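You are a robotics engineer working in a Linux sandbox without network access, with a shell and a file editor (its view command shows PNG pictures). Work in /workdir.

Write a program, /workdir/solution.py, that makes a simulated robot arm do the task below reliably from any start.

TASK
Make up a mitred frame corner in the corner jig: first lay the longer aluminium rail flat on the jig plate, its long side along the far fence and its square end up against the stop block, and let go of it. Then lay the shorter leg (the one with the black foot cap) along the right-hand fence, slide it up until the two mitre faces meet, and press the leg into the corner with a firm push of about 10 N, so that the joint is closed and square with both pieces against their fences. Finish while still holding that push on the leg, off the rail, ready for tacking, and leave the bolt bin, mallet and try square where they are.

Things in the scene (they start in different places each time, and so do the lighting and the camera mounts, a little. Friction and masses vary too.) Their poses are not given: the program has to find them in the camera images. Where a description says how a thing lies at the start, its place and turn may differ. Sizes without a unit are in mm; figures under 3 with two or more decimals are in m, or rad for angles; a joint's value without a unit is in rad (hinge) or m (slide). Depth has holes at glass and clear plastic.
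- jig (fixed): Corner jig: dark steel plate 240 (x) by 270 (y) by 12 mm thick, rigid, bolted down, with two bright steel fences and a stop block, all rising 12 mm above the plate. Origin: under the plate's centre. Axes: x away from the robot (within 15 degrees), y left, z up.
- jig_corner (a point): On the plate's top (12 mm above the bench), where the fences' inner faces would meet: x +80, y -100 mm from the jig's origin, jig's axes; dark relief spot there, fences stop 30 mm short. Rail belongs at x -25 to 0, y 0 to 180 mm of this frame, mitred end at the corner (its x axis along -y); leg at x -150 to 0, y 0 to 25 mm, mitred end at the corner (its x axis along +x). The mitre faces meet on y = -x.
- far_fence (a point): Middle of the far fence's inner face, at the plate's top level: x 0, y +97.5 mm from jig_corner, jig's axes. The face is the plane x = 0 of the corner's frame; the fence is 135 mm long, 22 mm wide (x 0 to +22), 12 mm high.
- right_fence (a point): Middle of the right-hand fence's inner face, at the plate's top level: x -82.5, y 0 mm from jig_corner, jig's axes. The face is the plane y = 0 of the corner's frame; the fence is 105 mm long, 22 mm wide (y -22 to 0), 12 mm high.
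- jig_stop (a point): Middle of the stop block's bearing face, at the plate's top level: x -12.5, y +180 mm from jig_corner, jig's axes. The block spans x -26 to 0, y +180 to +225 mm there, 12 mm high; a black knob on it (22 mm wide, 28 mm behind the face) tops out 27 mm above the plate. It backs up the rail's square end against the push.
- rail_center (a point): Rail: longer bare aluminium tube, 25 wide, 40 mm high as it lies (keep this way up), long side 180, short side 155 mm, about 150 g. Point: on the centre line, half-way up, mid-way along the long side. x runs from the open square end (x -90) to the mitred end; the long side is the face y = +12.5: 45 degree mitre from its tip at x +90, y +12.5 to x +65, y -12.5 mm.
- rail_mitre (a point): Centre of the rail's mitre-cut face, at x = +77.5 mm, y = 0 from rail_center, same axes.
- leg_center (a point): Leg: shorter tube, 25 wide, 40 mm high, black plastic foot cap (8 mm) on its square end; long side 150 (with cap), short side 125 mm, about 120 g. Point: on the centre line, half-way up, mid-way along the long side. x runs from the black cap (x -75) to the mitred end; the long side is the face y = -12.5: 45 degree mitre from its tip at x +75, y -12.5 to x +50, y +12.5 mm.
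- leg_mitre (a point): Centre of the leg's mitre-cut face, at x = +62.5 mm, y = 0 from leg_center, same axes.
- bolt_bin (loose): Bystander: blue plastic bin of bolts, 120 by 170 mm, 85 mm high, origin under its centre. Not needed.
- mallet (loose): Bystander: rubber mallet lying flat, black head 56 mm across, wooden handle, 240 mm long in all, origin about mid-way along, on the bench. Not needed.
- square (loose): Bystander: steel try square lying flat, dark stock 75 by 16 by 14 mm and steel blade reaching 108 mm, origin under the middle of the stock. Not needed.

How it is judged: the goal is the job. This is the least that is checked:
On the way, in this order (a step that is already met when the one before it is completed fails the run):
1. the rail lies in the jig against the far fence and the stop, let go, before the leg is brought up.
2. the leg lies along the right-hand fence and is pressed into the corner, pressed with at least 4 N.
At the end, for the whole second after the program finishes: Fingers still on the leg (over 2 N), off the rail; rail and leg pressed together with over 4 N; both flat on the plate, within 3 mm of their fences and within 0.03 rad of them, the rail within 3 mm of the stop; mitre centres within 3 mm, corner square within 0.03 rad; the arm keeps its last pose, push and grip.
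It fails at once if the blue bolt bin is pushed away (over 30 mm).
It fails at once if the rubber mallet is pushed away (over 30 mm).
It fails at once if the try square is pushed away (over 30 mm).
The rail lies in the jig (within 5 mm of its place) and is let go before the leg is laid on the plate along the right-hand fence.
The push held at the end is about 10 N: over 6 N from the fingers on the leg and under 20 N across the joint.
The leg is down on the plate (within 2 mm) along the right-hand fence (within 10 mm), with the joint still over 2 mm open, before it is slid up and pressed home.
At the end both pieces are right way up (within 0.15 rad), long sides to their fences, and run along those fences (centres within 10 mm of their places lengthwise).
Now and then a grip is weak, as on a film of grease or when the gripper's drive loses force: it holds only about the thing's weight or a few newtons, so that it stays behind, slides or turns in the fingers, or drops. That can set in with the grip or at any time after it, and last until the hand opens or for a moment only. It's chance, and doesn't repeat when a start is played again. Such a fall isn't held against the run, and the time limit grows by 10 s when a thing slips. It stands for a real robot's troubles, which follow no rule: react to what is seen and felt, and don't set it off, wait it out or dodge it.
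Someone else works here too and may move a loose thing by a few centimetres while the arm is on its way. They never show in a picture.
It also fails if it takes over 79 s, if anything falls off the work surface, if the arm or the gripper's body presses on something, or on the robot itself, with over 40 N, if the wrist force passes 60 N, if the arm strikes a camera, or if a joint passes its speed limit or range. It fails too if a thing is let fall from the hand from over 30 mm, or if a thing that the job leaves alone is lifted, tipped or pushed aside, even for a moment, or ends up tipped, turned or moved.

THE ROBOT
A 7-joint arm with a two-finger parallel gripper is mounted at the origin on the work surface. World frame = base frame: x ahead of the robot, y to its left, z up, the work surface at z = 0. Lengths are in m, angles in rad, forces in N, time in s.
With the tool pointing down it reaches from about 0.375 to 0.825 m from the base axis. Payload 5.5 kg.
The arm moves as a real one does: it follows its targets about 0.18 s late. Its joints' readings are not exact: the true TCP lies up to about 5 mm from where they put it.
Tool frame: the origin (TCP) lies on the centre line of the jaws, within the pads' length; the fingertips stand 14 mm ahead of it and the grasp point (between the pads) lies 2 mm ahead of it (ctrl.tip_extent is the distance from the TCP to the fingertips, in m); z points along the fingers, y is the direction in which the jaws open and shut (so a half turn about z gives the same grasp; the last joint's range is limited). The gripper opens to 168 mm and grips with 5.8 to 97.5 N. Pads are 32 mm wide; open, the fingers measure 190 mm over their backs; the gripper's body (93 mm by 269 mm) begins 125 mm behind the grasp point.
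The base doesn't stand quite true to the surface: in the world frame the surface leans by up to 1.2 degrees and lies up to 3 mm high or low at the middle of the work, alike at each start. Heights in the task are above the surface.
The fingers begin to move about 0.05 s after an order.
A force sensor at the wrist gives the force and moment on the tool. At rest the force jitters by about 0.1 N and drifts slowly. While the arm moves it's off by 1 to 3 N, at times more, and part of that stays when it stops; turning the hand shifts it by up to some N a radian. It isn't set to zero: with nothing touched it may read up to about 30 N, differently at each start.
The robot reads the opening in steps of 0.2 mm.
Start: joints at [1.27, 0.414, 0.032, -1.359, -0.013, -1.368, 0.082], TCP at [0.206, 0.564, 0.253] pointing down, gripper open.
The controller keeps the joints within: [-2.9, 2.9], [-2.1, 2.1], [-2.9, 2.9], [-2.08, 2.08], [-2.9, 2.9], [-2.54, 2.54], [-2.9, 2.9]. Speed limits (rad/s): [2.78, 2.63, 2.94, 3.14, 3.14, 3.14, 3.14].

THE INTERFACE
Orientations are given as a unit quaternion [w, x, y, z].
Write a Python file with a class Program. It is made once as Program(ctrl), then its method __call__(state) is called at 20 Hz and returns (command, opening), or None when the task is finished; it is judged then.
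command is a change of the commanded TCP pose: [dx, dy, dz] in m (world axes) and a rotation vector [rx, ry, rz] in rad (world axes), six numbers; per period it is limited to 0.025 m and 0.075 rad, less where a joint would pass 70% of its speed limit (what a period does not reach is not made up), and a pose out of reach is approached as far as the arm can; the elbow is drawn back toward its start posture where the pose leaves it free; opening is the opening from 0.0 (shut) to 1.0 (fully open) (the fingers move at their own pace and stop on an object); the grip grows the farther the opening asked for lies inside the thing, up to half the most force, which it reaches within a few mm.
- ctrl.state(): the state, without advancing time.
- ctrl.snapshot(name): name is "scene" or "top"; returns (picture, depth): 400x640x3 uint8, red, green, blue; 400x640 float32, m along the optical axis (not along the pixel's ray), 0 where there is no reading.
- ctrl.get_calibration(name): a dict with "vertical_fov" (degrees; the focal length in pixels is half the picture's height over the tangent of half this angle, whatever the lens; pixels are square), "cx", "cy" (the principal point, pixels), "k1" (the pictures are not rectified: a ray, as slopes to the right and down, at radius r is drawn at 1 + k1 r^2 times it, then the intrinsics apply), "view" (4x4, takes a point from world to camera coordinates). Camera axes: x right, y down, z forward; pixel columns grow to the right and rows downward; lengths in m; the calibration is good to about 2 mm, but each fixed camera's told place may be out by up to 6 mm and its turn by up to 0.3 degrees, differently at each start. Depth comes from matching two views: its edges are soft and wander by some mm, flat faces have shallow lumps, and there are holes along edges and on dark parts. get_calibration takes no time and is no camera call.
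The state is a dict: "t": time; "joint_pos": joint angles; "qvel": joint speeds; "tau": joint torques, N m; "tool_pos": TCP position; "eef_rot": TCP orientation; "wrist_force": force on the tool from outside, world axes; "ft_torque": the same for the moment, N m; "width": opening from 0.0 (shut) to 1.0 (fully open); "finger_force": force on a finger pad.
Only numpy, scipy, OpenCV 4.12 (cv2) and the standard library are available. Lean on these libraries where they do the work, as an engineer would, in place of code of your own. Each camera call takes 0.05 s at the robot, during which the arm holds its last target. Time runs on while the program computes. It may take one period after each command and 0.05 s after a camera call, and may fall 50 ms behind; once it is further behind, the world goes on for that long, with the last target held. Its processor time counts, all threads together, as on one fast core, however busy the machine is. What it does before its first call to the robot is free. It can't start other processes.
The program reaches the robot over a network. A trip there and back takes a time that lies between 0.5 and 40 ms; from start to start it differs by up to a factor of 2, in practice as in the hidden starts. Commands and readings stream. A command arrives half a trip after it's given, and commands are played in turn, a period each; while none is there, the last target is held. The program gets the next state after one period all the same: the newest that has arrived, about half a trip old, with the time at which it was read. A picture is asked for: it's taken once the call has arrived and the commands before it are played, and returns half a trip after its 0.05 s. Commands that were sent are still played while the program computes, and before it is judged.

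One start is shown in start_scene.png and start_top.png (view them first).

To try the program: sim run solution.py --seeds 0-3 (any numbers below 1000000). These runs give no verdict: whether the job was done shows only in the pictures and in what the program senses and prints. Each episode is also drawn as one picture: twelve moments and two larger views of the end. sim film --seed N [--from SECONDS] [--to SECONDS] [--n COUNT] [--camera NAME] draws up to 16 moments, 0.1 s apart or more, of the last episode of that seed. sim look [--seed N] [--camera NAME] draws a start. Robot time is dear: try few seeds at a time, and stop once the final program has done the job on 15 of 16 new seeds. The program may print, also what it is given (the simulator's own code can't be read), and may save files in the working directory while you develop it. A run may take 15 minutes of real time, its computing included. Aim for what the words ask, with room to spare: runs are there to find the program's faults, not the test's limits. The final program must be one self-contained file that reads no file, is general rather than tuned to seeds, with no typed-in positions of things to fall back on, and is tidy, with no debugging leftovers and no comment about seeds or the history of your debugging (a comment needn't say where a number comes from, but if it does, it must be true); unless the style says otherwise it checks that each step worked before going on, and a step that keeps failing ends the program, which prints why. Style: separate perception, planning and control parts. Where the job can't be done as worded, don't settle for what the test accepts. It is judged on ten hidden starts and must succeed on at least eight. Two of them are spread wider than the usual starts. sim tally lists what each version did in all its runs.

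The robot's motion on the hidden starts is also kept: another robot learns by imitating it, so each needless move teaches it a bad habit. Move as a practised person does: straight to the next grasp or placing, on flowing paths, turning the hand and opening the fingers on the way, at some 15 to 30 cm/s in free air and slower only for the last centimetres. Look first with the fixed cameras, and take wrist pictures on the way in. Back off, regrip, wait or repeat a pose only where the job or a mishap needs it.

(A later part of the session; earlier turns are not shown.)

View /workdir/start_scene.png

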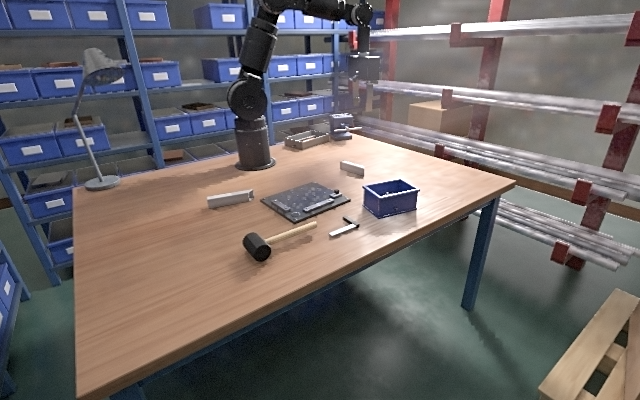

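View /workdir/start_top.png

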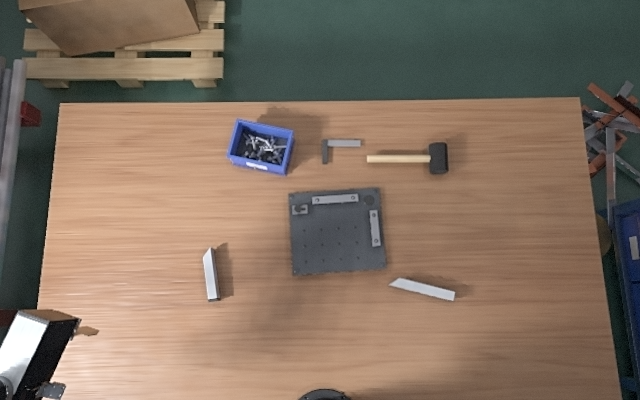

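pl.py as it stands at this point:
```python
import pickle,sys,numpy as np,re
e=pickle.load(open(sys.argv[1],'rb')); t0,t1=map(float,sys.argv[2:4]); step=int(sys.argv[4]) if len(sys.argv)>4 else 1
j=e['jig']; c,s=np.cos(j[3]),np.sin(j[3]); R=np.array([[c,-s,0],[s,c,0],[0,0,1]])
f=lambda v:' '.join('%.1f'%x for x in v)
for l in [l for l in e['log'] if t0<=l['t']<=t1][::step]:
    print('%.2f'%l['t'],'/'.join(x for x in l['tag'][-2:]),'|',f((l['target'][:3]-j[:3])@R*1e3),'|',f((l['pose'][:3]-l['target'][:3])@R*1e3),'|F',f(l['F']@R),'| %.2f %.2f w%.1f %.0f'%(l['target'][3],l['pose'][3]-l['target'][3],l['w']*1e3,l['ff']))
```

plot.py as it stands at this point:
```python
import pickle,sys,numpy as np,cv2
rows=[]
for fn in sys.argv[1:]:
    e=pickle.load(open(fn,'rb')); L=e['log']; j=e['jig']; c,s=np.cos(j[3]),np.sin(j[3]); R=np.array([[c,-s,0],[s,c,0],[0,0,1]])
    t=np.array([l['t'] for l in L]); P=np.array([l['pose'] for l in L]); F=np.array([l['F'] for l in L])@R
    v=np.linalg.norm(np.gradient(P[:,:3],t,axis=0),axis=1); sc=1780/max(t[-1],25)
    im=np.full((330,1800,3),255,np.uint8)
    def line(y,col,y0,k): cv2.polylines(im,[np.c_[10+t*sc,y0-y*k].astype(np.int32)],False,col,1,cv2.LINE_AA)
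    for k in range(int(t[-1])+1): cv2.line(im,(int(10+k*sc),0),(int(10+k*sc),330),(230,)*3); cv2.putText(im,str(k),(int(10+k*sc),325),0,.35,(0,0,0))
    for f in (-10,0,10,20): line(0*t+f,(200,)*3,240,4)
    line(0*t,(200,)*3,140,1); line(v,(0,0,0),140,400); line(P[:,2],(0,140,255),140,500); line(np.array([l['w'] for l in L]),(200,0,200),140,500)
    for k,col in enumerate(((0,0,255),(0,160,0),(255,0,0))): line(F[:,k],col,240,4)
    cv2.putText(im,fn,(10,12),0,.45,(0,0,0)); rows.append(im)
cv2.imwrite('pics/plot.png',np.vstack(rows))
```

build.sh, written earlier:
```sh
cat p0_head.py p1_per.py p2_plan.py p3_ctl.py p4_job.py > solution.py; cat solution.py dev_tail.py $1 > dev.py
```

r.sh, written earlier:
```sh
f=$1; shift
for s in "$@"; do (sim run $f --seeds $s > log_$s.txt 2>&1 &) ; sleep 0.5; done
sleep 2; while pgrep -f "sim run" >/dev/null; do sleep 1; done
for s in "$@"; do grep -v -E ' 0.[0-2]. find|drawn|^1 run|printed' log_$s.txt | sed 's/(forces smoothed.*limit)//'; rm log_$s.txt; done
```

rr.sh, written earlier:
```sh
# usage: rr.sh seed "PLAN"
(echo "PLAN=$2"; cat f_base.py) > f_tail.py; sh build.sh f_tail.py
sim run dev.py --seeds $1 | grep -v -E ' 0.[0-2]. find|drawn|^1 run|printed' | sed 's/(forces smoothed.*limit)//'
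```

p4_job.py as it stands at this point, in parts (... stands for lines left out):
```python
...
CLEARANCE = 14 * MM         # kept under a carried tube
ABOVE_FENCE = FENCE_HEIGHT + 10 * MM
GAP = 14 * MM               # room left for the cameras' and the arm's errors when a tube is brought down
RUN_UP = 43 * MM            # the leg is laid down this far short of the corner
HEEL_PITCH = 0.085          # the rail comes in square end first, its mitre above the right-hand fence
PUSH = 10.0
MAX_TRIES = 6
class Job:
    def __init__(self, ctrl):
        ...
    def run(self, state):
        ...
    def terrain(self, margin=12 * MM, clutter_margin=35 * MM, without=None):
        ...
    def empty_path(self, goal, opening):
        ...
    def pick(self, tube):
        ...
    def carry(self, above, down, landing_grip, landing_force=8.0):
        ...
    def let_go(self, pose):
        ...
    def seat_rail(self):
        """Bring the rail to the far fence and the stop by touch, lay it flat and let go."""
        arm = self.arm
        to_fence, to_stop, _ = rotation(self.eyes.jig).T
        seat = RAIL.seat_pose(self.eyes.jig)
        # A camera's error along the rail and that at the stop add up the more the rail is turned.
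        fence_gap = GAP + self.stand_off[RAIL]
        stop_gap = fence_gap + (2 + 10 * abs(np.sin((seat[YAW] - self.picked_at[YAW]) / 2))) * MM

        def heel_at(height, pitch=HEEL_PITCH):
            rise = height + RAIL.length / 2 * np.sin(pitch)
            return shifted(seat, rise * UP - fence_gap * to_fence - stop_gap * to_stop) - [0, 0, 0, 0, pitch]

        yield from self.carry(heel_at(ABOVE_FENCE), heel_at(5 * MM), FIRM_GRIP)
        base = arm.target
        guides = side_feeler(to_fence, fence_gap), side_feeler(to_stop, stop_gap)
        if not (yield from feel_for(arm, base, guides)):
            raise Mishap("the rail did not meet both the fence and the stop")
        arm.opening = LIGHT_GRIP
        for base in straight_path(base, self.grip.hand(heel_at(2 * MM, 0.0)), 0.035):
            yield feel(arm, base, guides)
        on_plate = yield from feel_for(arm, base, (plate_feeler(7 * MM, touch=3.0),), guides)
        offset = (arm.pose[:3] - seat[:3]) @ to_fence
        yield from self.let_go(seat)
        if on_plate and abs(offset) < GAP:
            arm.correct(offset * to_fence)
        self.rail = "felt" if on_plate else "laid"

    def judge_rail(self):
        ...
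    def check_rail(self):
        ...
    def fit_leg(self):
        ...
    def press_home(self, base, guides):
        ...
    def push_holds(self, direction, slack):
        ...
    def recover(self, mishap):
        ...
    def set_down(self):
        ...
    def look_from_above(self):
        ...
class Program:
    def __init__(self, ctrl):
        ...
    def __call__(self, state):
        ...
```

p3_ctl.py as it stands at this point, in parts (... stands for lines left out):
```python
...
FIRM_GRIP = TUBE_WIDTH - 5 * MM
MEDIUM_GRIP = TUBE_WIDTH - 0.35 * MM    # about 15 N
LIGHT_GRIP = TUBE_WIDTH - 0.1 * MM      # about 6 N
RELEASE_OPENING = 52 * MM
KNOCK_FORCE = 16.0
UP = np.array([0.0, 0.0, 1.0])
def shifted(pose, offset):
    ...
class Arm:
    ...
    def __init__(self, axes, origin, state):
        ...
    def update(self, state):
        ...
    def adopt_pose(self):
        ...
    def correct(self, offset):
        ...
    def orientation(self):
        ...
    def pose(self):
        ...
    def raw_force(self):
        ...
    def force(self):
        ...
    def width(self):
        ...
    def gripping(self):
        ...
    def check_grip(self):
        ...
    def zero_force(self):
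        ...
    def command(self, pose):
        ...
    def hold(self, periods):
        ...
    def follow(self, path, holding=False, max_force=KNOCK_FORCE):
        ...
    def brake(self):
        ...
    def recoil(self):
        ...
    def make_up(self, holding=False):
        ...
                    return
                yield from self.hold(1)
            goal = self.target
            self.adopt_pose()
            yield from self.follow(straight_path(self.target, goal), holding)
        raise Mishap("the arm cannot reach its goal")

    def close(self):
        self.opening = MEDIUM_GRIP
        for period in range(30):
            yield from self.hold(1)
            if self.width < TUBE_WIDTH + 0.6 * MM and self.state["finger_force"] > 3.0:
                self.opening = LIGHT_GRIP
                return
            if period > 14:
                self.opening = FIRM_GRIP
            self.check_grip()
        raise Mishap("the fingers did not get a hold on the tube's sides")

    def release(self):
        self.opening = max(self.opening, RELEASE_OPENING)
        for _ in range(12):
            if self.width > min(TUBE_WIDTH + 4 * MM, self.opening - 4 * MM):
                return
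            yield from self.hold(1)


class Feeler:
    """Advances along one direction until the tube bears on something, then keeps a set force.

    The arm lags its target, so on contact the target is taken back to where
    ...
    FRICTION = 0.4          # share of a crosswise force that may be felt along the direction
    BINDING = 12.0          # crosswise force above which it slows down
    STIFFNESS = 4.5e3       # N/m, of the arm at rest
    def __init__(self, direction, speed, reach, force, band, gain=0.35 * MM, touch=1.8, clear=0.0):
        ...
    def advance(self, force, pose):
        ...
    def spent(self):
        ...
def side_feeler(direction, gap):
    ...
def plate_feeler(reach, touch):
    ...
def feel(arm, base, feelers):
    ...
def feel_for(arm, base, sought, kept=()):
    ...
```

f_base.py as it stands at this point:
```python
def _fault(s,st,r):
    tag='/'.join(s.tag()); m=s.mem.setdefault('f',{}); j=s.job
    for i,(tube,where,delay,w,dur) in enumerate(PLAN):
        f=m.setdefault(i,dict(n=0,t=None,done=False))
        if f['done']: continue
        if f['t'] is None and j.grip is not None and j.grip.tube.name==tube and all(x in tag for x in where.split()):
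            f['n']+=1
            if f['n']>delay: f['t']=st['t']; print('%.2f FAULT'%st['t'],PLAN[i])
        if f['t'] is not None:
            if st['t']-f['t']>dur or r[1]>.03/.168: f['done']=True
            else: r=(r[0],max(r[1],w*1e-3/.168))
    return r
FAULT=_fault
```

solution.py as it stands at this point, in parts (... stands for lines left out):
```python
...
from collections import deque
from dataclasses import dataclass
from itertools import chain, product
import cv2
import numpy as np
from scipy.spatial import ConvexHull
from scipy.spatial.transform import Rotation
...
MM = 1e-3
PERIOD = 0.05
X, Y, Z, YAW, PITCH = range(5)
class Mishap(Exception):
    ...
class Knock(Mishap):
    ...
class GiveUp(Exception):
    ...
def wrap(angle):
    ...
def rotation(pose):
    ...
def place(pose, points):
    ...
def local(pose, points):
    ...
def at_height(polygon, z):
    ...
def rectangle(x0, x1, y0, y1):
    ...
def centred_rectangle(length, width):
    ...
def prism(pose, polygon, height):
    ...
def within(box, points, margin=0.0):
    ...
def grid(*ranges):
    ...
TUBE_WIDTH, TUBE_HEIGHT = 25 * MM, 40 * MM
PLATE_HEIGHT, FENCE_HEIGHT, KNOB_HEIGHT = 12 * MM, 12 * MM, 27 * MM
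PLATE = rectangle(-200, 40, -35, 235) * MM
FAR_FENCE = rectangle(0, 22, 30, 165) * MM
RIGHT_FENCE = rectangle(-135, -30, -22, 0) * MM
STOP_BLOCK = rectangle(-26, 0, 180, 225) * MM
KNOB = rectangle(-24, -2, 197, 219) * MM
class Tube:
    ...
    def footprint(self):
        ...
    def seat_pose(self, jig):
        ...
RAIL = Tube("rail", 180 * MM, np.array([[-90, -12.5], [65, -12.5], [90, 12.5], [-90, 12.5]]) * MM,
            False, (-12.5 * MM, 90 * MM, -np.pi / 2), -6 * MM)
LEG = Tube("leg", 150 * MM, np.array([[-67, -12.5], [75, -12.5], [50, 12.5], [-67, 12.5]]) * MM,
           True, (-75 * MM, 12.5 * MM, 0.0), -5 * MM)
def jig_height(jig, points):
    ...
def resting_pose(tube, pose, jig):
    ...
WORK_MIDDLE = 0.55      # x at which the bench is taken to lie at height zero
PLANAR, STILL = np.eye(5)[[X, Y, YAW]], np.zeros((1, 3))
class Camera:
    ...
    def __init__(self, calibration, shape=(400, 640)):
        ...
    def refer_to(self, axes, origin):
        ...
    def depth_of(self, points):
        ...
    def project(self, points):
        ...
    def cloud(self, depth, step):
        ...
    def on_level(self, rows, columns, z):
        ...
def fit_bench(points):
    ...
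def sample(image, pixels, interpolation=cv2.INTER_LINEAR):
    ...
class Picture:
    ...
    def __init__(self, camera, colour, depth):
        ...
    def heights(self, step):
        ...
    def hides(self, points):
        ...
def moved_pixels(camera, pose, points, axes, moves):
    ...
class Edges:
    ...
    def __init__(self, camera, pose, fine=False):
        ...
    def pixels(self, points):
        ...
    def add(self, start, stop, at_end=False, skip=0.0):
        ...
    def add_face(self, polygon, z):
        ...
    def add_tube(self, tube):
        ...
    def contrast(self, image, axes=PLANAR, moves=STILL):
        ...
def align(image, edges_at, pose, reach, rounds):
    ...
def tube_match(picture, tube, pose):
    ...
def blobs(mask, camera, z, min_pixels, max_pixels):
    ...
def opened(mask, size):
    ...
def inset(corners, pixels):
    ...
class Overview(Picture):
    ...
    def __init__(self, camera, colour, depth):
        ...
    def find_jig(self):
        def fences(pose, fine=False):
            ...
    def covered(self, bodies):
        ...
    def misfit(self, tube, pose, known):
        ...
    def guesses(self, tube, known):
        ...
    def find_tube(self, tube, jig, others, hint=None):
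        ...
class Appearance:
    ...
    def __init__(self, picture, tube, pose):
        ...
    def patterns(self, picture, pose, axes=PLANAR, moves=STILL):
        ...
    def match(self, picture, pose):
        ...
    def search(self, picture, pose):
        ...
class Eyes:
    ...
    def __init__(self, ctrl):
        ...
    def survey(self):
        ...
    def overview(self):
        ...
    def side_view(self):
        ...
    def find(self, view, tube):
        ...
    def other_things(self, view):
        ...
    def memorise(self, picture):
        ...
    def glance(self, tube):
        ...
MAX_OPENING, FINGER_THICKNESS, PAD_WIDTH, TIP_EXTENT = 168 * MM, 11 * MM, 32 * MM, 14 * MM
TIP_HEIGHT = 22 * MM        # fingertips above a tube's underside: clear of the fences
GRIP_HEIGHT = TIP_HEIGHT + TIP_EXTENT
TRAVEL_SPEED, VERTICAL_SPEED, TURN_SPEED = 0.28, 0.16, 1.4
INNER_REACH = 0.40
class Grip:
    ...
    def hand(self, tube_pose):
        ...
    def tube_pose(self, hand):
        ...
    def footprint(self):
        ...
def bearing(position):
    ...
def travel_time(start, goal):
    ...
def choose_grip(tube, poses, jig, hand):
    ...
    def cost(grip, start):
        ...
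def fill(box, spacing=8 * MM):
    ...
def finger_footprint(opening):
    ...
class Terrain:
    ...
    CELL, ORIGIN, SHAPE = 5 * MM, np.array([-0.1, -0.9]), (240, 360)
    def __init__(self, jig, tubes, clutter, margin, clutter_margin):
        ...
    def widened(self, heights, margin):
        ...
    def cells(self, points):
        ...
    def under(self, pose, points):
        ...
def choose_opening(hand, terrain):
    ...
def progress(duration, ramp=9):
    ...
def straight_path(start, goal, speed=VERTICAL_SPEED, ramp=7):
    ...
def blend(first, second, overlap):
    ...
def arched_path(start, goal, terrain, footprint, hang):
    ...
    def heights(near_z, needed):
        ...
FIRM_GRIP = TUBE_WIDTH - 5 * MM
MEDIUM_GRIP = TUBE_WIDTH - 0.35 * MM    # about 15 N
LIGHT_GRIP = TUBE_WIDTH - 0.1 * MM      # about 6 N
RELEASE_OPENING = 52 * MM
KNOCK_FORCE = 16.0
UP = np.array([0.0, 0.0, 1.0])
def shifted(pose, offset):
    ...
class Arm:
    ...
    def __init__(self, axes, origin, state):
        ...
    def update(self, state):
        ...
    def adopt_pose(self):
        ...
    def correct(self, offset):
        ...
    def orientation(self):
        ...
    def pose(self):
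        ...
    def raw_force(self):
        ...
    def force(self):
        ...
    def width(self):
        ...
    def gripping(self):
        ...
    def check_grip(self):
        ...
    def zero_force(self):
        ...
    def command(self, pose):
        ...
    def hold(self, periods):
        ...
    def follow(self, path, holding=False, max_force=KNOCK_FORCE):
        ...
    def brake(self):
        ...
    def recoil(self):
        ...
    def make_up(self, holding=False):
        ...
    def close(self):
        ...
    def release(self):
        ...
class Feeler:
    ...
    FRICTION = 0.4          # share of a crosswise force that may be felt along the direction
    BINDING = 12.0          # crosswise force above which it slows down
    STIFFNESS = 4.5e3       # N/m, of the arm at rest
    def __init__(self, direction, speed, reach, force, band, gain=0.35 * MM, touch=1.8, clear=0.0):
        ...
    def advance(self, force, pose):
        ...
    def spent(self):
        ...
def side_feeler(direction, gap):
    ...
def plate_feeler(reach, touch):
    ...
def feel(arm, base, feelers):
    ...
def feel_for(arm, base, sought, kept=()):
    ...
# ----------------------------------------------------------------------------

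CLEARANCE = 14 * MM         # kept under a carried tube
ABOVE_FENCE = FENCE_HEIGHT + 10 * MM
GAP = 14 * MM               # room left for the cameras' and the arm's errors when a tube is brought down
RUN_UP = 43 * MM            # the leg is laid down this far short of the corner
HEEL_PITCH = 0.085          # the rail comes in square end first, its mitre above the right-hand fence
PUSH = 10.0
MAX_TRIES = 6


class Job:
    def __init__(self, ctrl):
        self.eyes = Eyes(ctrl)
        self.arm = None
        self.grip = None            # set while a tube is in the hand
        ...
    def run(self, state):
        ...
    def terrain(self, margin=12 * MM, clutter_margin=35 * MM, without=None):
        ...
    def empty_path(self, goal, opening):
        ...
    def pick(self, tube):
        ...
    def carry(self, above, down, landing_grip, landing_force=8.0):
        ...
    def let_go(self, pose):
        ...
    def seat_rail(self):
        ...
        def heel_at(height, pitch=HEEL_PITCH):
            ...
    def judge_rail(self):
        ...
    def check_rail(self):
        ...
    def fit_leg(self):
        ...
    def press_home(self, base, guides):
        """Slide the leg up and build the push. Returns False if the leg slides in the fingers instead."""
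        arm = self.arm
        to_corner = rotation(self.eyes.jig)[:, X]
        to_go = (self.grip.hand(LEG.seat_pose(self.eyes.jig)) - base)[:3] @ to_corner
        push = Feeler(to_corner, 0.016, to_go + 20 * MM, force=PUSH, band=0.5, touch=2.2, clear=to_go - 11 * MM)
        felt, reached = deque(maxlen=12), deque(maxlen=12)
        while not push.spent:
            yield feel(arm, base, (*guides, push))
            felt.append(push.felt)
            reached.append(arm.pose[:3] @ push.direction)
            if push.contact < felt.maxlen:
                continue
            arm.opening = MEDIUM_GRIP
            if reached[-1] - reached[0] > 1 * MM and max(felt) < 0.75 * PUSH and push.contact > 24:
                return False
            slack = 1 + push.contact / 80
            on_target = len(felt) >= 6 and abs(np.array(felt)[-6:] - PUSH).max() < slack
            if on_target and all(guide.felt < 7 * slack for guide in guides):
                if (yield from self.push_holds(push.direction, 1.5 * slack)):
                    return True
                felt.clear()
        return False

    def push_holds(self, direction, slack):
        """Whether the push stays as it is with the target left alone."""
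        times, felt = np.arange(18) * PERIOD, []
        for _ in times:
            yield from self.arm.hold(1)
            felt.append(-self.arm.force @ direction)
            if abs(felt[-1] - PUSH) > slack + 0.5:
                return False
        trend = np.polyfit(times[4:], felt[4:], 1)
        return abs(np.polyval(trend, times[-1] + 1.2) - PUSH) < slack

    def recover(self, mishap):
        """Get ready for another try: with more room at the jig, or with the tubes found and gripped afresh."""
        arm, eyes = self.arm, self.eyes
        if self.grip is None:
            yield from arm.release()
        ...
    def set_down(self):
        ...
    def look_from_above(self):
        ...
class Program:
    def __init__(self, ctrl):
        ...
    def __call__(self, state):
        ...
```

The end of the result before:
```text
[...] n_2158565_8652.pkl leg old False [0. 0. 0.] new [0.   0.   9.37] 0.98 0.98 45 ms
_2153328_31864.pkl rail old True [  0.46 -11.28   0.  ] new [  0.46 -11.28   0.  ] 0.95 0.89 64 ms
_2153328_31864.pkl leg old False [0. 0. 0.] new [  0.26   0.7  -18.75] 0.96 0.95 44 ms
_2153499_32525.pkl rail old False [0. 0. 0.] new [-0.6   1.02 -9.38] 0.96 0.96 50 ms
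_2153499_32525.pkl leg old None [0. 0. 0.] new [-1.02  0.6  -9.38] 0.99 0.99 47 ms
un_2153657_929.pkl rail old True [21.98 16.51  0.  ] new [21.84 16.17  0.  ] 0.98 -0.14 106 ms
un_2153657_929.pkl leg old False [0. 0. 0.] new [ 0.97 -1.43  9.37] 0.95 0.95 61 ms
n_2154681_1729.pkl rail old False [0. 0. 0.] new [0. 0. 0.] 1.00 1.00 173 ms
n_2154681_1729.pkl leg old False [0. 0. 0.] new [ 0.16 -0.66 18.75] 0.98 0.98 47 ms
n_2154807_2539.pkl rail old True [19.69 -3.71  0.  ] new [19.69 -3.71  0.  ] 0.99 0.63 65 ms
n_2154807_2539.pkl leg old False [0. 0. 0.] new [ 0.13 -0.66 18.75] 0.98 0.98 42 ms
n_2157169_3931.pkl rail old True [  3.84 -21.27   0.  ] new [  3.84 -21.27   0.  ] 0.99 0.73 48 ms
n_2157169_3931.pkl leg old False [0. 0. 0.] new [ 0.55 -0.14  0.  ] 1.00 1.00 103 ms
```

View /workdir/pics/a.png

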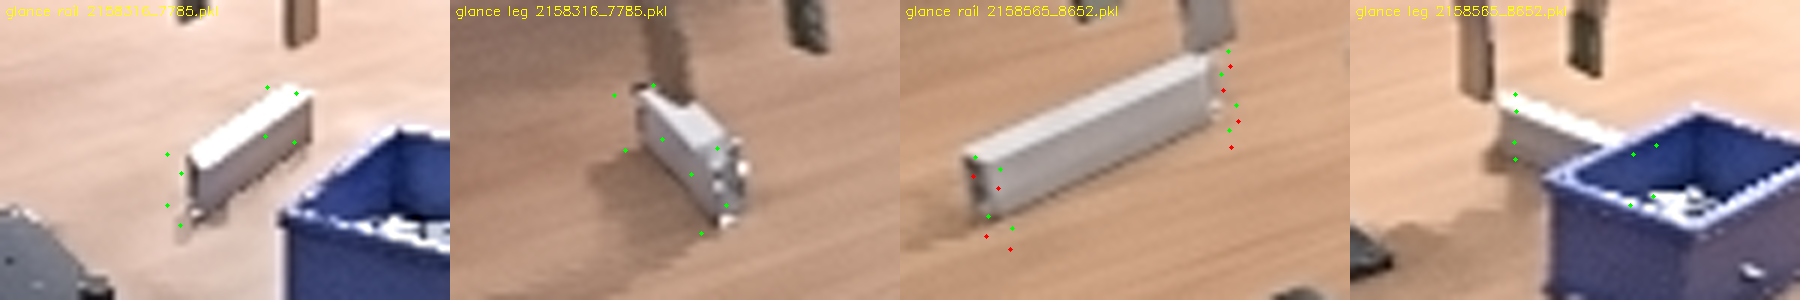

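```bash
cd /workdir; python3 - <<'E'
p=open('p4_job.py').read()
p=p.replace('''PUSH = 10.0
''','''PUSH = 10.0
SETTLING = 1.0              # the push is built this much higher, as it fades a little once the arm rests
''')
p=p.replace("push = Feeler(to_corner, 0.016, to_go + 20 * MM, force=PUSH, band=0.5, touch=2.2, clear=to_go - 11 * MM)",
"push = Feeler(to_corner, 0.016, to_go + 20 * MM, PUSH + SETTLING, band=0.5, touch=2.2, clear=to_go - 11 * MM)")
p=p.replace('''            slack = 1 + push.contact / 80
            on_target = len(felt) >= 6 and abs(np.array(felt)[-6:] - PUSH).max() < slack
''','''            slack = 1 + push.contact / 160      # the demands ease if the forces are slow to settle
            on_target = len(felt) >= 6 and abs(np.array(felt)[-6:] - push.force).max() < 1.2 * slack
''')
p=p.replace("all(guide.felt < 7 * slack for guide in guides)","all(guide.felt < 7.5 * slack for guide in guides)")
p=p.replace("self.push_holds(push.direction, 1.5 * slack)","self.push_holds(push.direction, 1.7 * slack)")
p=p.replace('''    def push_holds(self, direction, slack):
        """Whether the push stays as it is with the target left alone."""
        times, felt = np.arange(18) * PERIOD, []
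        for _ in times:
            yield from self.arm.hold(1)
            felt.append(-self.arm.force @ direction)
            if abs(felt[-1] - PUSH) > slack + 0.5:
                return False
        trend = np.polyfit(times[4:], felt[4:], 1)
        return abs(np.polyval(trend, times[-1] + 1.2) - PUSH) < slack
''','''    def push_holds(self, direction, tolerance):
        """Whether the push stays right with the target left alone, and by its trend will for another second."""
        times, errors = np.arange(18) * PERIOD, []
        for _ in times:
            yield from self.arm.hold(1)
            errors.append(-self.arm.force @ direction - PUSH - SETTLING / 2)
            if abs(errors[-1]) > tolerance + 0.3:
                return False
        trend = np.polyfit(times[4:], errors[4:], 1)
        return abs(np.polyval(trend, times[-1] + 1.2)) < tolerance
''')
open('p4_job.py','w').write(p)
E
sh build.sh; python3 -m pyflakes solution.py; awk 'length>120' solution.py; sed -n '/^# The job/,$p' solution.py | sed -n '125,200p'; sim run solution.py --seeds 104-107 | sed 's/(forces smoothed.*limit)//'
```

```text

    def check_rail(self):
        """See that the rail lies in its place; where the arm hides it, what was felt has to do."""
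        if self.rail == "seen":
            return
        view = self.eyes.overview()
        if self.eyes.find(view, RAIL):
            self.judge_rail()
        elif tube_match(view, RAIL, self.eyes.poses[RAIL])[2] > 0.98:
            self.rail = "laid"
        if self.rail not in ("seen", "felt"):
            raise Mishap("the rail is not seen lying in its place")

    def fit_leg(self):
        """Lay the leg along the right-hand fence, slide it up to the rail and press it home."""
        arm = self.arm
        to_corner, from_fence, _ = rotation(self.eyes.jig).T
        gap, run_up = GAP + self.stand_off[LEG], RUN_UP + 2 * self.stand_off[LEG]
        landing = shifted(LEG.seat_pose(self.eyes.jig), gap * from_fence - run_up * to_corner)
        yield from self.carry(shifted(landing, ABOVE_FENCE * UP), shifted(landing, 4 * MM * UP), LIGHT_GRIP)
        base = arm.target
        for _ in range(4):
            plate, fence = guides = plate_feeler(9 * MM, touch=1.2), side_feeler(-from_fence, gap)
            if (yield from feel_for(arm, base, guides)):
                if plate.first_touch[Z] > landing[Z] + GRIP_HEIGHT + 7 * MM:
                    raise Knock("the leg came down on something")
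                if (yield from self.press_home(base, guides)):
                    return
            elif not plate.spent:
                raise Mishap("the leg did not meet the fence")
            print(f"The leg slides in the fingers (at {arm.state['t']:.1f} s); gripping it afresh.")
            base = shifted(self.grip.hand(landing), (arm.pose[:3] - landing[:3]) @ from_fence * from_fence)
            yield from arm.release()
            yield from arm.follow(straight_path(arm.target, base, 0.1))
            yield from arm.hold(4)
            arm.zero_force()
            yield from arm.close()
        raise Mishap("the leg keeps sliding in the fingers")

    def press_home(self, base, guides):
        """Slide the leg up and build the push. Returns False if the leg slides in the fingers instead."""
        arm = self.arm
        to_corner = rotation(self.eyes.jig)[:, X]
        to_go = (self.grip.hand(LEG.seat_pose(self.eyes.jig)) - base)[:3] @ to_corner
        push = Feeler(to_corner, 0.016, to_go + 20 * MM, PUSH + SETTLING, band=0.5, touch=2.2, clear=to_go - 11 * MM)
        felt, reached = deque(maxlen=12), deque(maxlen=12)
        while not push.spent:
            yield feel(arm, base, (*guides, push))
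            felt.append(push.felt)
            reached.append(arm.pose[:3] @ push.direction)
            if push.contact < felt.maxlen:
                continue
            arm.opening = MEDIUM_GRIP
            if reached[-1] - reached[0] > 1 * MM and max(felt) < 0.75 * PUSH and push.contact > 24:
                return False
            slack = 1 + push.contact / 160      # the demands ease if the forces are slow to settle
            on_target = len(felt) >= 6 and abs(np.array(felt)[-6:] - push.force).max() < 1.2 * slack
            if on_target and all(guide.felt < 7.5 * slack for guide in guides):
                if (yield from self.push_holds(push.direction, 1.7 * slack)):
                    return True
                felt.clear()
        return False

    def push_holds(self, direction, tolerance):
        """Whether the push stays right with the target left alone, and by its trend will for another second."""
        times, errors = np.arange(18) * PERIOD, []
        for _ in times:
            yield from self.arm.hold(1)
            errors.append(-self.arm.force @ direction - PUSH - SETTLING / 2)
            if abs(errors[-1]) > tolerance + 0.3:
                return False
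        trend = np.polyfit(times[4:], errors[4:], 1)
        return abs(np.polyval(trend, times[-1] + 1.2)) < tolerance

    def recover(self, mishap):
        """Get ready for another try: with more room at the jig, or with the tubes found and gripped afresh."""
seed 104: ran (21.7 s)
  peaks : {'wrist_N': 22.16, 'joint_speed': 0.32}
  printed:
    Done: holding a push of 9.9 N on the leg.
seed 105: ran (25.72 s)
  peaks : {'wrist_N': 19.08, 'joint_speed': 0.53}; upsets: ['rail was moved 29 mm at 3.4 s']
  printed:
    Done: holding a push of 10.5 N on the leg.
seed 106: ran (19.67 s)
  peaks : {'wrist_N': 15.78, 'joint_speed': 0.31}
  printed:
    Done: holding a push of 10.4 N on the leg.
seed 107: ran (23.09 s)
  peaks : {'wrist_N': 16.16, 'joint_speed': 0.52}
  printed:
    Done: holding a push of 9.5 N on the leg.
seed 104 drawn, picture: /workdir/pics/film_92_104.png
seed 105 drawn, picture: /workdir/pics/film_92_105.png
seed 106 drawn, picture: /workdir/pics/film_92_106.png
seed 107 drawn, picture: /workdir/pics/film_92_107.png
4 run
```

```bash
cd /workdir; python3 - <<'E'
p=open('p4_job.py').read()
p=p.replace('''        guides = side_feeler(to_fence, fence_gap), side_feeler(to_stop, stop_gap)
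        if not (yield from feel_for(arm, base, guides)):
            raise Mishap("the rail did not meet both the fence and the stop")
''','''        fence = side_feeler(to_fence, fence_gap)
        guides = fence, side_feeler(to_stop, stop_gap)
        met_both = yield from feel_for(arm, base, guides)
        if fence.first_touch is None:
            raise Mishap("the rail did not meet the fence")
''')
p=p.replace('''self.rail = "felt" if on_plate else "laid"''','''self.rail = "felt" if met_both and on_plate else "laid"''')
p=p.replace('''            plate, fence = guides = plate_feeler(9 * MM, touch=1.2), side_feeler(-from_fence, gap)
''','''            plate = plate_feeler(9 * MM, touch=1.2)
            guides = plate, side_feeler(-from_fence, gap)
''')
p=p.replace('''print(f"The leg slides in the fingers (at {arm.state['t']:.1f} s); gripping it afresh.")''','''print(f"The leg takes no steady force at {arm.state['t']:.1f} s; gripping it afresh.")''')
p=p.replace('raise Mishap("the leg keeps sliding in the fingers")','raise Mishap("the leg takes no steady force, though gripped afresh")')
p=p.replace("Returns False if the leg slides in the fingers instead.","Returns False if the leg slides in the fingers or never settles.")
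p=p.replace('''        while not push.spent:
            yield feel(arm, base, (*guides, push))
''','''        deadline = arm.state["t"] + 15.0
        while not push.spent and arm.state["t"] < deadline:
            yield feel(arm, base, (*guides, push))
''')
open('p4_job.py','w').write(p)
p=open('p3_ctl.py').read()
a=p.index('    def close(self):'); b=p.index('    def release(self):')
p=p[:a]+'''    def close(self):
        """Close on a tube's sides, and afresh if the fingers reach them but grip only weakly."""
        for _ in range(3):
            self.opening = MEDIUM_GRIP
            for period in range(24):
                yield from self.hold(1)
                self.check_grip()
                on_sides = self.width < TUBE_WIDTH + 0.6 * MM
                if on_sides and self.state["finger_force"] > 3.0:
                    self.opening = LIGHT_GRIP
                    return
                if period > 14:
                    self.opening = FIRM_GRIP
            if not on_sides:
                break
            yield from self.release()
        raise Mishap("the fingers did not get a hold on the tube's sides")

'''+p[b:]
open('p3_ctl.py','w').write(p)
E
sed -i 's/j.grip is not None and j.grip.tube.name==tube and/(tube=="any" or j.grip is not None and j.grip.tube.name==tube) and/' f_base.py
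mv data/run_* old/; sh rr.sh 37 "[('any','close',0,25.04,99),('rail','feel_for',0,25.05,99)]"; python3 pl.py data/run_* 3 15 4
```

```text
seed 37: ran (30.33 s)
  peaks : {'wrist_N': 18.19, 'joint_speed': 0.3}
    3.95 glance rail False
    4.35 FAULT ('any', 'close', 0, 25.04, 99)
    8.40 FAULT ('rail', 'feel_for', 0, 25.05, 99)
    12.92 glance leg False
    13.39 find rail True [  559.2   -22.3    12.0 -1480.9     0.0] vs seat [-1.0  0.1  0.0] -0.015
    Done: holding a push of 10.5 N on the leg.
    END 25.49
    28.96 find rail True [  559.2   -22.9    12.0 -1480.9     0.0] vs seat [-0.4  0.0  0.0] -0.015
    28.96 find leg True [ 503.2 -106.9   12.0  111.5    0.0] vs seat [-2.0  0.2  0.0] 0.007
    after end: F min [-10.8   2.5   6.7] max [-10.4   3.0   7.1] ff 0.0
    /workdir/data/run_2159679_12354.pkl
3.03 pick:977/follow:790 | -118.9 -44.8 189.6 | -12.3 63.9 37.7 |F -0.2 -0.1 0.2 | 0.12 0.09 w84.0 0
3.23 pick:977/follow:790 | -110.3 -98.3 158.0 | -14.1 61.2 39.5 |F -0.6 0.5 -0.9 | 0.04 0.09 w84.0 0
3.43 pick:977/follow:790 | -101.7 -150.9 126.5 | -14.3 60.3 40.0 |F 0.0 -0.7 -0.4 | -0.04 0.09 w84.0 0
3.63 pick:977/follow:790 | -93.0 -202.8 95.0 | -14.7 59.2 40.5 |F 0.4 0.4 -0.2 | -0.12 0.09 w84.0 0
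3.83 pick:977/follow:790 | -85.7 -244.9 63.4 | -13.6 49.2 40.9 |F 0.2 -0.9 -0.2 | -0.19 0.07 w84.0 0
4.10 pick:979/follow:790 | -84.1 -254.2 33.4 | -7.8 9.2 32.1 |F -0.6 -0.0 -0.2 | -0.20 0.01 w84.0 0
4.30 pick:979/follow:790 | -84.1 -254.2 24.0 | 1.5 0.7 18.0 |F 1.1 -0.6 -0.6 | -0.20 0.00 w84.0 0
4.50 close:821/hold:775 | -84.1 -254.2 24.0 | 0.8 1.3 2.3 |F -0.0 0.7 0.4 | -0.20 0.00 w73.6 0
4.70 close:821/hold:775 | -84.1 -254.2 24.0 | -0.2 0.8 -1.0 |F -0.0 1.0 -0.3 | -0.20 0.00 w32.1 0
4.90 close:821/hold:775 | -84.1 -254.2 24.0 | 0.2 0.3 0.3 |F -0.2 0.8 0.3 | -0.20 0.00 w25.1 0
5.10 close:821/hold:775 | -84.1 -254.2 24.0 | 0.3 0.2 0.6 |F 0.1 0.8 0.7 | -0.20 -0.00 w25.1 1
5.30 close:821/hold:775 | -84.1 -254.2 24.0 | 0.3 0.2 0.6 |F 0.2 0.8 1.4 | -0.20 0.00 w25.1 1
5.50 close:821/hold:775 | -84.1 -254.2 24.0 | 0.3 0.2 0.6 |F 0.4 1.0 1.9 | -0.20 -0.00 w25.1 1
5.70 close:821/hold:775 | -84.1 -254.2 24.0 | 0.0 0.2 0.5 |F -0.1 0.6 0.4 | -0.20 -0.00 w35.5 0
5.90 close:821/hold:775 | -84.1 -254.2 24.0 | 0.0 0.2 0.4 |F 0.1 0.5 0.0 | -0.20 -0.00 w31.6 0
6.10 carry:994/follow:790 | -84.1 -254.2 25.4 | 0.1 0.2 -0.8 |F 0.1 0.4 -0.2 | -0.20 -0.00 w25.1 15
6.30 carry:996/follow:790 | -82.5 -245.3 44.5 | -1.0 -8.9 -19.0 |F -0.3 0.4 -1.8 | -0.15 -0.05 w25.1 6
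6.50 carry:996/follow:790 | -75.5 -205.4 63.6 | -8.3 -43.4 -23.2 |F -0.7 -1.9 -0.7 | 0.08 -0.24 w24.9 49
6.70 carry:996/follow:790 | -67.0 -156.6 65.0 | -10.4 -60.9 -3.1 |F -0.4 -0.7 0.4 | 0.35 -0.32 w24.9 49
6.90 carry:996/follow:790 | -58.5 -107.9 65.0 | -12.0 -59.4 2.0 |F 0.7 1.8 0.2 | 0.63 -0.33 w24.9 49
7.10 carry:996/follow:790 | -50.0 -59.1 65.0 | -12.1 -59.5 1.9 |F -0.4 0.3 -0.2 | 0.91 -0.33 w24.9 49
7.30 carry:996/follow:790 | -41.4 -10.4 65.0 | -11.8 -59.7 2.0 |F -1.0 -0.2 0.2 | 1.19 -0.33 w24.9 49
7.50 carry:996/follow:790 | -32.9 38.2 65.0 | -11.5 -59.7 2.0 |F 0.6 0.0 -0.5 | 1.47 -0.33 w24.9 49
7.70 carry:998/follow:790 | -27.2 71.0 64.9 | -8.6 -44.2 2.1 |F -0.0 -0.3 -0.1 | 1.65 -0.24 w24.9 49
7.90 carry:998/follow:790 | -26.5 75.0 60.7 | -2.7 -10.9 6.5 |F 0.1 1.6 0.4 | 1.68 -0.06 w24.9 49
8.10 carry:998/follow:790 | -26.5 75.0 52.3 | 2.0 0.2 13.2 |F 0.4 0.4 0.5 | 1.68 -0.01 w24.9 49
8.30 carry:998/follow:790 | -26.5 75.0 48.1 | 0.4 -1.8 7.5 |F -0.2 -0.6 -0.6 | 1.68 -0.00 w24.9 49
8.50 seat_rail:1023/feel_for:906 | -24.4 79.6 48.0 | -3.3 -4.8 0.5 |F -0.1 -0.2 -0.0 | 1.68 0.00 w25.1 14
8.70 seat_rail:1023/feel_for:906 | -21.6 84.1 48.0 | -5.0 -5.4 -0.2 |F -0.1 -0.0 0.9 | 1.68 0.00 w25.1 0
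8.90 seat_rail:1023/feel_for:906 | -18.8 87.0 48.0 | -2.0 -3.0 0.5 |F -0.2 -0.2 1.8 | 1.68 0.00 w25.1 0
9.10 seat_rail:1023/feel_for:906 | -16.0 89.8 48.0 | -2.2 -2.9 0.4 |F 0.3 0.1 1.8 | 1.68 0.00 w25.1 0
9.30 seat_rail:1023/feel_for:906 | -13.2 92.6 48.0 | -2.8 -3.0 0.5 |F -0.0 -0.0 1.0 | 1.68 -0.00 w25.1 0
9.50 seat_rail:1023/feel_for:906 | -10.4 95.4 48.0 | -3.3 -3.1 0.5 |F -3.4 -0.8 4.4 | 1.68 -0.00 w25.1 3
9.70 seat_rail:1023/feel_for:906 | -12.7 98.2 48.0 | -0.0 -3.8 0.4 |F -5.5 -2.1 8.0 | 1.68 -0.00 w25.1 4
9.90 seat_rail:1023/feel_for:906 | -12.5 101.0 48.0 | -1.1 -3.0 0.5 |F -0.0 -0.1 0.2 | 1.68 -0.00 w25.1 3
10.10 seat_rail:1023/feel_for:906 | -12.2 100.1 48.0 | -1.2 0.1 0.7 |F -0.2 -2.6 1.5 | 1.68 -0.00 w25.1 2
10.30 run:946/seat_rail:1028 | -11.8 99.9 47.0 | -1.1 0.9 1.4 |F -1.7 -0.3 1.2 | 1.68 -0.00 w25.1 4
10.50 run:946/seat_rail:1028 | -11.9 98.3 41.4 | -1.0 3.1 6.3 |F -6.5 -4.5 9.9 | 1.68 0.00 w25.1 6
10.70 run:946/seat_rail:1028 | -12.0 97.7 38.1 | -1.7 2.0 5.4 |F -6.5 2.3 9.3 | 1.68 0.00 w25.1 5
10.90 seat_rail:1029/feel_for:906 | -12.0 98.2 38.0 | -1.7 -1.2 1.2 |F -5.8 1.4 6.6 | 1.68 -0.00 w25.1 3
11.10 pick:975/follow:790 | -10.8 98.2 38.3 | 0.2 0.9 0.2 |F 0.6 0.9 1.6 | 1.68 0.00 w35.5 0
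11.30 pick:975/follow:790 | -10.8 98.2 52.6 | 0.9 -0.1 -13.7 |F -0.1 0.2 1.0 | 1.68 -0.00 w51.7 0
11.50 pick:977/follow:790 | -10.6 108.0 76.9 | -0.9 -9.5 -29.8 |F -0.6 -0.1 -0.2 | 1.72 -0.05 w62.3 0
11.70 pick:977/follow:790 | -9.9 152.5 81.0 | 0.2 -48.4 -7.4 |F 0.2 -2.0 2.6 | 1.94 -0.23 w83.5 0
11.90 pick:977/follow:790 | -9.0 206.7 81.0 | 4.0 -64.4 3.5 |F 1.3 0.4 0.6 | 2.20 -0.31 w84.0 0
12.10 pick:977/follow:790 | -8.1 261.0 81.0 | 3.2 -64.3 3.5 |F -0.3 -0.1 0.1 | 2.47 -0.32 w84.0 0
12.30 pick:977/follow:790 | -7.3 315.3 81.0 | 1.8 -64.4 3.8 |F -0.6 0.2 -0.8 | 2.73 -0.32 w84.0 0
12.50 pick:977/follow:790 | -6.4 369.6 81.0 | 1.2 -64.7 5.1 |F 0.1 0.1 0.1 | 2.99 -0.32 w84.0 0
12.70 pick:977/follow:790 | -5.6 422.4 72.5 | 1.3 -63.2 13.5 |F 0.5 0.3 -0.6 | 3.25 -0.31 w84.0 0
12.97 pick:979/follow:790 | -5.1 449.6 45.4 | 0.9 -23.1 28.3 |F 0.5 3.2 -0.2 | 3.38 -0.12 w84.0 0
13.17 pick:979/follow:790 | -5.1 451.0 25.4 | -0.1 -3.5 28.5 |F 0.7 0.3 0.4 | 3.39 -0.03 w84.0 0
13.44 close:821/hold:775 | -5.1 451.0 24.0 | 1.7 -1.2 3.0 |F 0.8 -1.2 -1.2 | 3.39 -0.00 w84.0 0
13.64 close:821/hold:775 | -5.1 451.0 24.0 | -0.2 -0.4 1.1 |F 0.5 -0.3 0.1 | 3.39 0.00 w53.1 0
13.84 close:821/hold:775 | -5.1 451.0 24.0 | -0.7 -0.9 0.5 |F 0.4 -0.7 -0.1 | 3.39 0.00 w25.6 0
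14.04 carry:994/follow:790 | -5.4 450.1 33.1 | 0.1 0.9 -8.6 |F 0.2 -0.3 -1.4 | 3.38 0.01 w25.1 6
14.24 carry:996/follow:790 | -10.4 432.0 61.8 | 4.6 19.1 -33.2 |F 0.5 0.2 -2.5 | 3.24 0.14 w24.9 49
14.44 carry:996/follow:790 | -20.1 396.8 87.7 | 11.1 39.9 -32.5 |F -0.3 1.0 -0.2 | 2.97 0.29 w24.9 49
14.64 carry:996/follow:790 | -30.2 360.7 92.0 | 16.9 44.7 -6.7 |F -0.3 -0.6 0.8 | 2.69 0.33 w24.9 49
14.84 carry:996/follow:790 | -40.2 324.6 92.0 | 14.3 43.4 2.2 |F -0.4 -0.6 0.2 | 2.41 0.33 w24.9 49
```

```bash
cd /workdir; sh build.sh; cat > t13.py <<'E'
exec(open('solution.py').read())
import pickle,glob
def edge(pic,jig,a,b,z,n,sign):
    a,b,n=[np.array(v,float) for v in (a,b,n)]; s=np.linspace(0,1,40); u=np.linspace(-7,7,57)
    P=(a+s[:,None,None]*(b-a)+u[None,:,None]*n)*MM; P=np.dstack([P,np.full(P.shape[:2],z)])
    v=sample(pic.metal,pic.camera.project(place(jig,P)),cv2.INTER_CUBIC); g=np.maximum(-np.gradient(v,axis=1),0)
    g=np.maximum(g-.3*g.max(1,keepdims=True),0); c=(g*u).sum(1)/g.sum(1)
    return sign*np.polyfit(s*np.linalg.norm(b-a),c,1)[0]
R=[]
for fn in sorted(glob.glob('old/run_215*')+glob.glob('data/run*')):
    e=pickle.load(open(fn,'rb')); ev=e['ev'][-1]
    if not(ev[1]=='find' and ev[2]=='leg' and ev[4] and np.linalg.norm(ev[6][:2]-LEG.seat_pose(e['jig'])[:2])<.005): continue
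    cam=Camera(e['cal']['top']); cam.refer_to(e['axes'],e['origin']); p=e['pics'][ev[0]]; pic=Picture(cam,p[2],p[3].astype(np.float32)); j=e['jig']
    r=edge(pic,j,(-25,45),(-25,170),.04,(-1,0),1); ff=edge(pic,j,(22,38),(22,158),.012,(1,0),-1)
    l=edge(pic,j,(-135,25),(-40,25),.04,(0,1),1); rf=edge(pic,j,(-130,-22),(-35,-22),.012,(0,-1),-1)
    R.append([r,ff,l,rf,l-r]); print(fn[-17:],np.round(R[-1],3))
print('rail far leg right square',np.mean(R,0).round(4),np.std(R,0).round(4))
E
python3 t13.py
```

```text
2159679_12354.pkl [-0.007  0.003 -0.003  0.002  0.004]
2151065_28900.pkl [ 0.     0.001 -0.005 -0.001 -0.005]
2151219_29927.pkl [0.002 0.006 0.005 0.    0.004]
2151429_30918.pkl [ 0.001  0.002 -0.005  0.004 -0.006]
2153328_31864.pkl [ 0.     0.002 -0.004  0.003 -0.005]
2153499_32525.pkl [-0.002  0.003  0.002  0.001  0.004]
n_2153657_929.pkl [-0.001  0.001 -0.001  0.002  0.001]
_2154681_1729.pkl [ 0.003 -0.003  0.001 -0.    -0.002]
_2158316_7785.pkl [ 0.003  0.001  0.002 -0.004 -0.001]
_2158565_8652.pkl [ 0.002  0.    -0.004 -0.003 -0.006]
rail far leg right square [ 0.      0.0016 -0.0011  0.0003 -0.0012] [0.0028 0.0022 0.0035 0.0024 0.004 ]
```

```bash
cd /workdir; sh build.sh; python3 -m pyflakes solution.py; awk 'length>120' solution.py; md5sum solution.py; sim run solution.py --seeds 108-111 | sed 's/(forces smoothed.*limit)//' | grep -v printed:
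```

```text
405fbb68245933ef7cdb050d2f0d021c  solution.py
seed 108: ran (30.49 s)
  peaks : {'wrist_N': 25.23, 'joint_speed': 0.41}; upsets: ['rail was moved 27 mm at 3.3 s']
    Done: holding a push of 9.9 N on the leg.
seed 109: ran (21.92 s)
  peaks : {'wrist_N': 21.25, 'joint_speed': 0.34}
    Done: holding a push of 10.0 N on the leg.
seed 110: ran (29.29 s)
  peaks : {'wrist_N': 32.58, 'joint_speed': 0.51}
    The leg takes no steady force at 20.3 s; gripping it afresh.
    Done: holding a push of 11.5 N on the leg.
seed 111: ran (22.17 s)
  peaks : {'wrist_N': 24.56, 'joint_speed': 0.51}
    Done: holding a push of 10.4 N on the leg.
seed 108 drawn, picture: /workdir/pics/film_97_108.png
seed 109 drawn, picture: /workdir/pics/film_97_109.png
seed 110 drawn, picture: /workdir/pics/film_97_110.png
seed 111 drawn, picture: /workdir/pics/film_97_111.png
4 run
```

```bash
cd /workdir; mv data/run_* old/; for s in 108 110; do sim run dev.py --seeds $s | grep -v -E ' 0.[0-2]. find|drawn|^1 run|printed' | sed 's/(forces smoothed.*limit)//'; done; python3 plot.py data/run_*
```

View /workdir/pics/plot.png

```text
seed 108: ran (33.42 s, 0.1 s of it while the program computed)
  peaks : {'wrist_N': 58.96, 'joint_speed': 0.41}; upsets: ['rail was moved 27 mm at 3.3 s']
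    3.96 glance rail True [-14.2 -21.8   0.0   0.0   0.0]
    12.84 glance leg False
    13.32 find rail True [  526.2   -59.9    12.0 -1661.8     0.0] vs seat [-0.3  0.7  0.0] -0.016
    Done: holding a push of 9.7 N on the leg.
    END 28.62
    32.04 find rail True [  525.9   -60.5    12.0 -1664.0     0.0] vs seat [0.3 0.4 0.0] -0.018
    32.04 find leg True [ 455.7 -132.4   12.0  -82.0    0.0] vs seat [-1.7  0.2  0.0] -0.007
    after end: F min [-9.8  2.4  1.6] max [-8.4  3.1  3.6] ff 0.0
    /workdir/data/run_2160561_15899.pkl
seed 110: ran (32.62 s, 0.05 s of it while the program computed)
  peaks : {'wrist_N': 33.19, 'joint_speed': 0.51}
    2.06 glance rail False
    11.79 glance leg False
    12.27 find rail True [  571.1   -27.3    12.0 -1572.9     0.0] vs seat [-0.5  1.0  0.0] -0.001
    The leg takes no steady force at 20.4 s; gripping it afresh.
    Done: holding a push of 9.1 N on the leg.
    END 27.82
    31.24 find rail True [  571.1   -27.3    12.0 -1573.0     0.0] vs seat [-0.5  1.0  0.0] -0.001
    31.24 find leg True [ 506.4 -105.2   12.0    9.8    0.0] vs seat [-1.1 -0.0  0.0] 0.011
    after end: F min [-9.2  4.2 -1.8] max [-8.5  5.4 -1.0] ff 0.0
    /workdir/data/run_2160788_16564.pkl
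```

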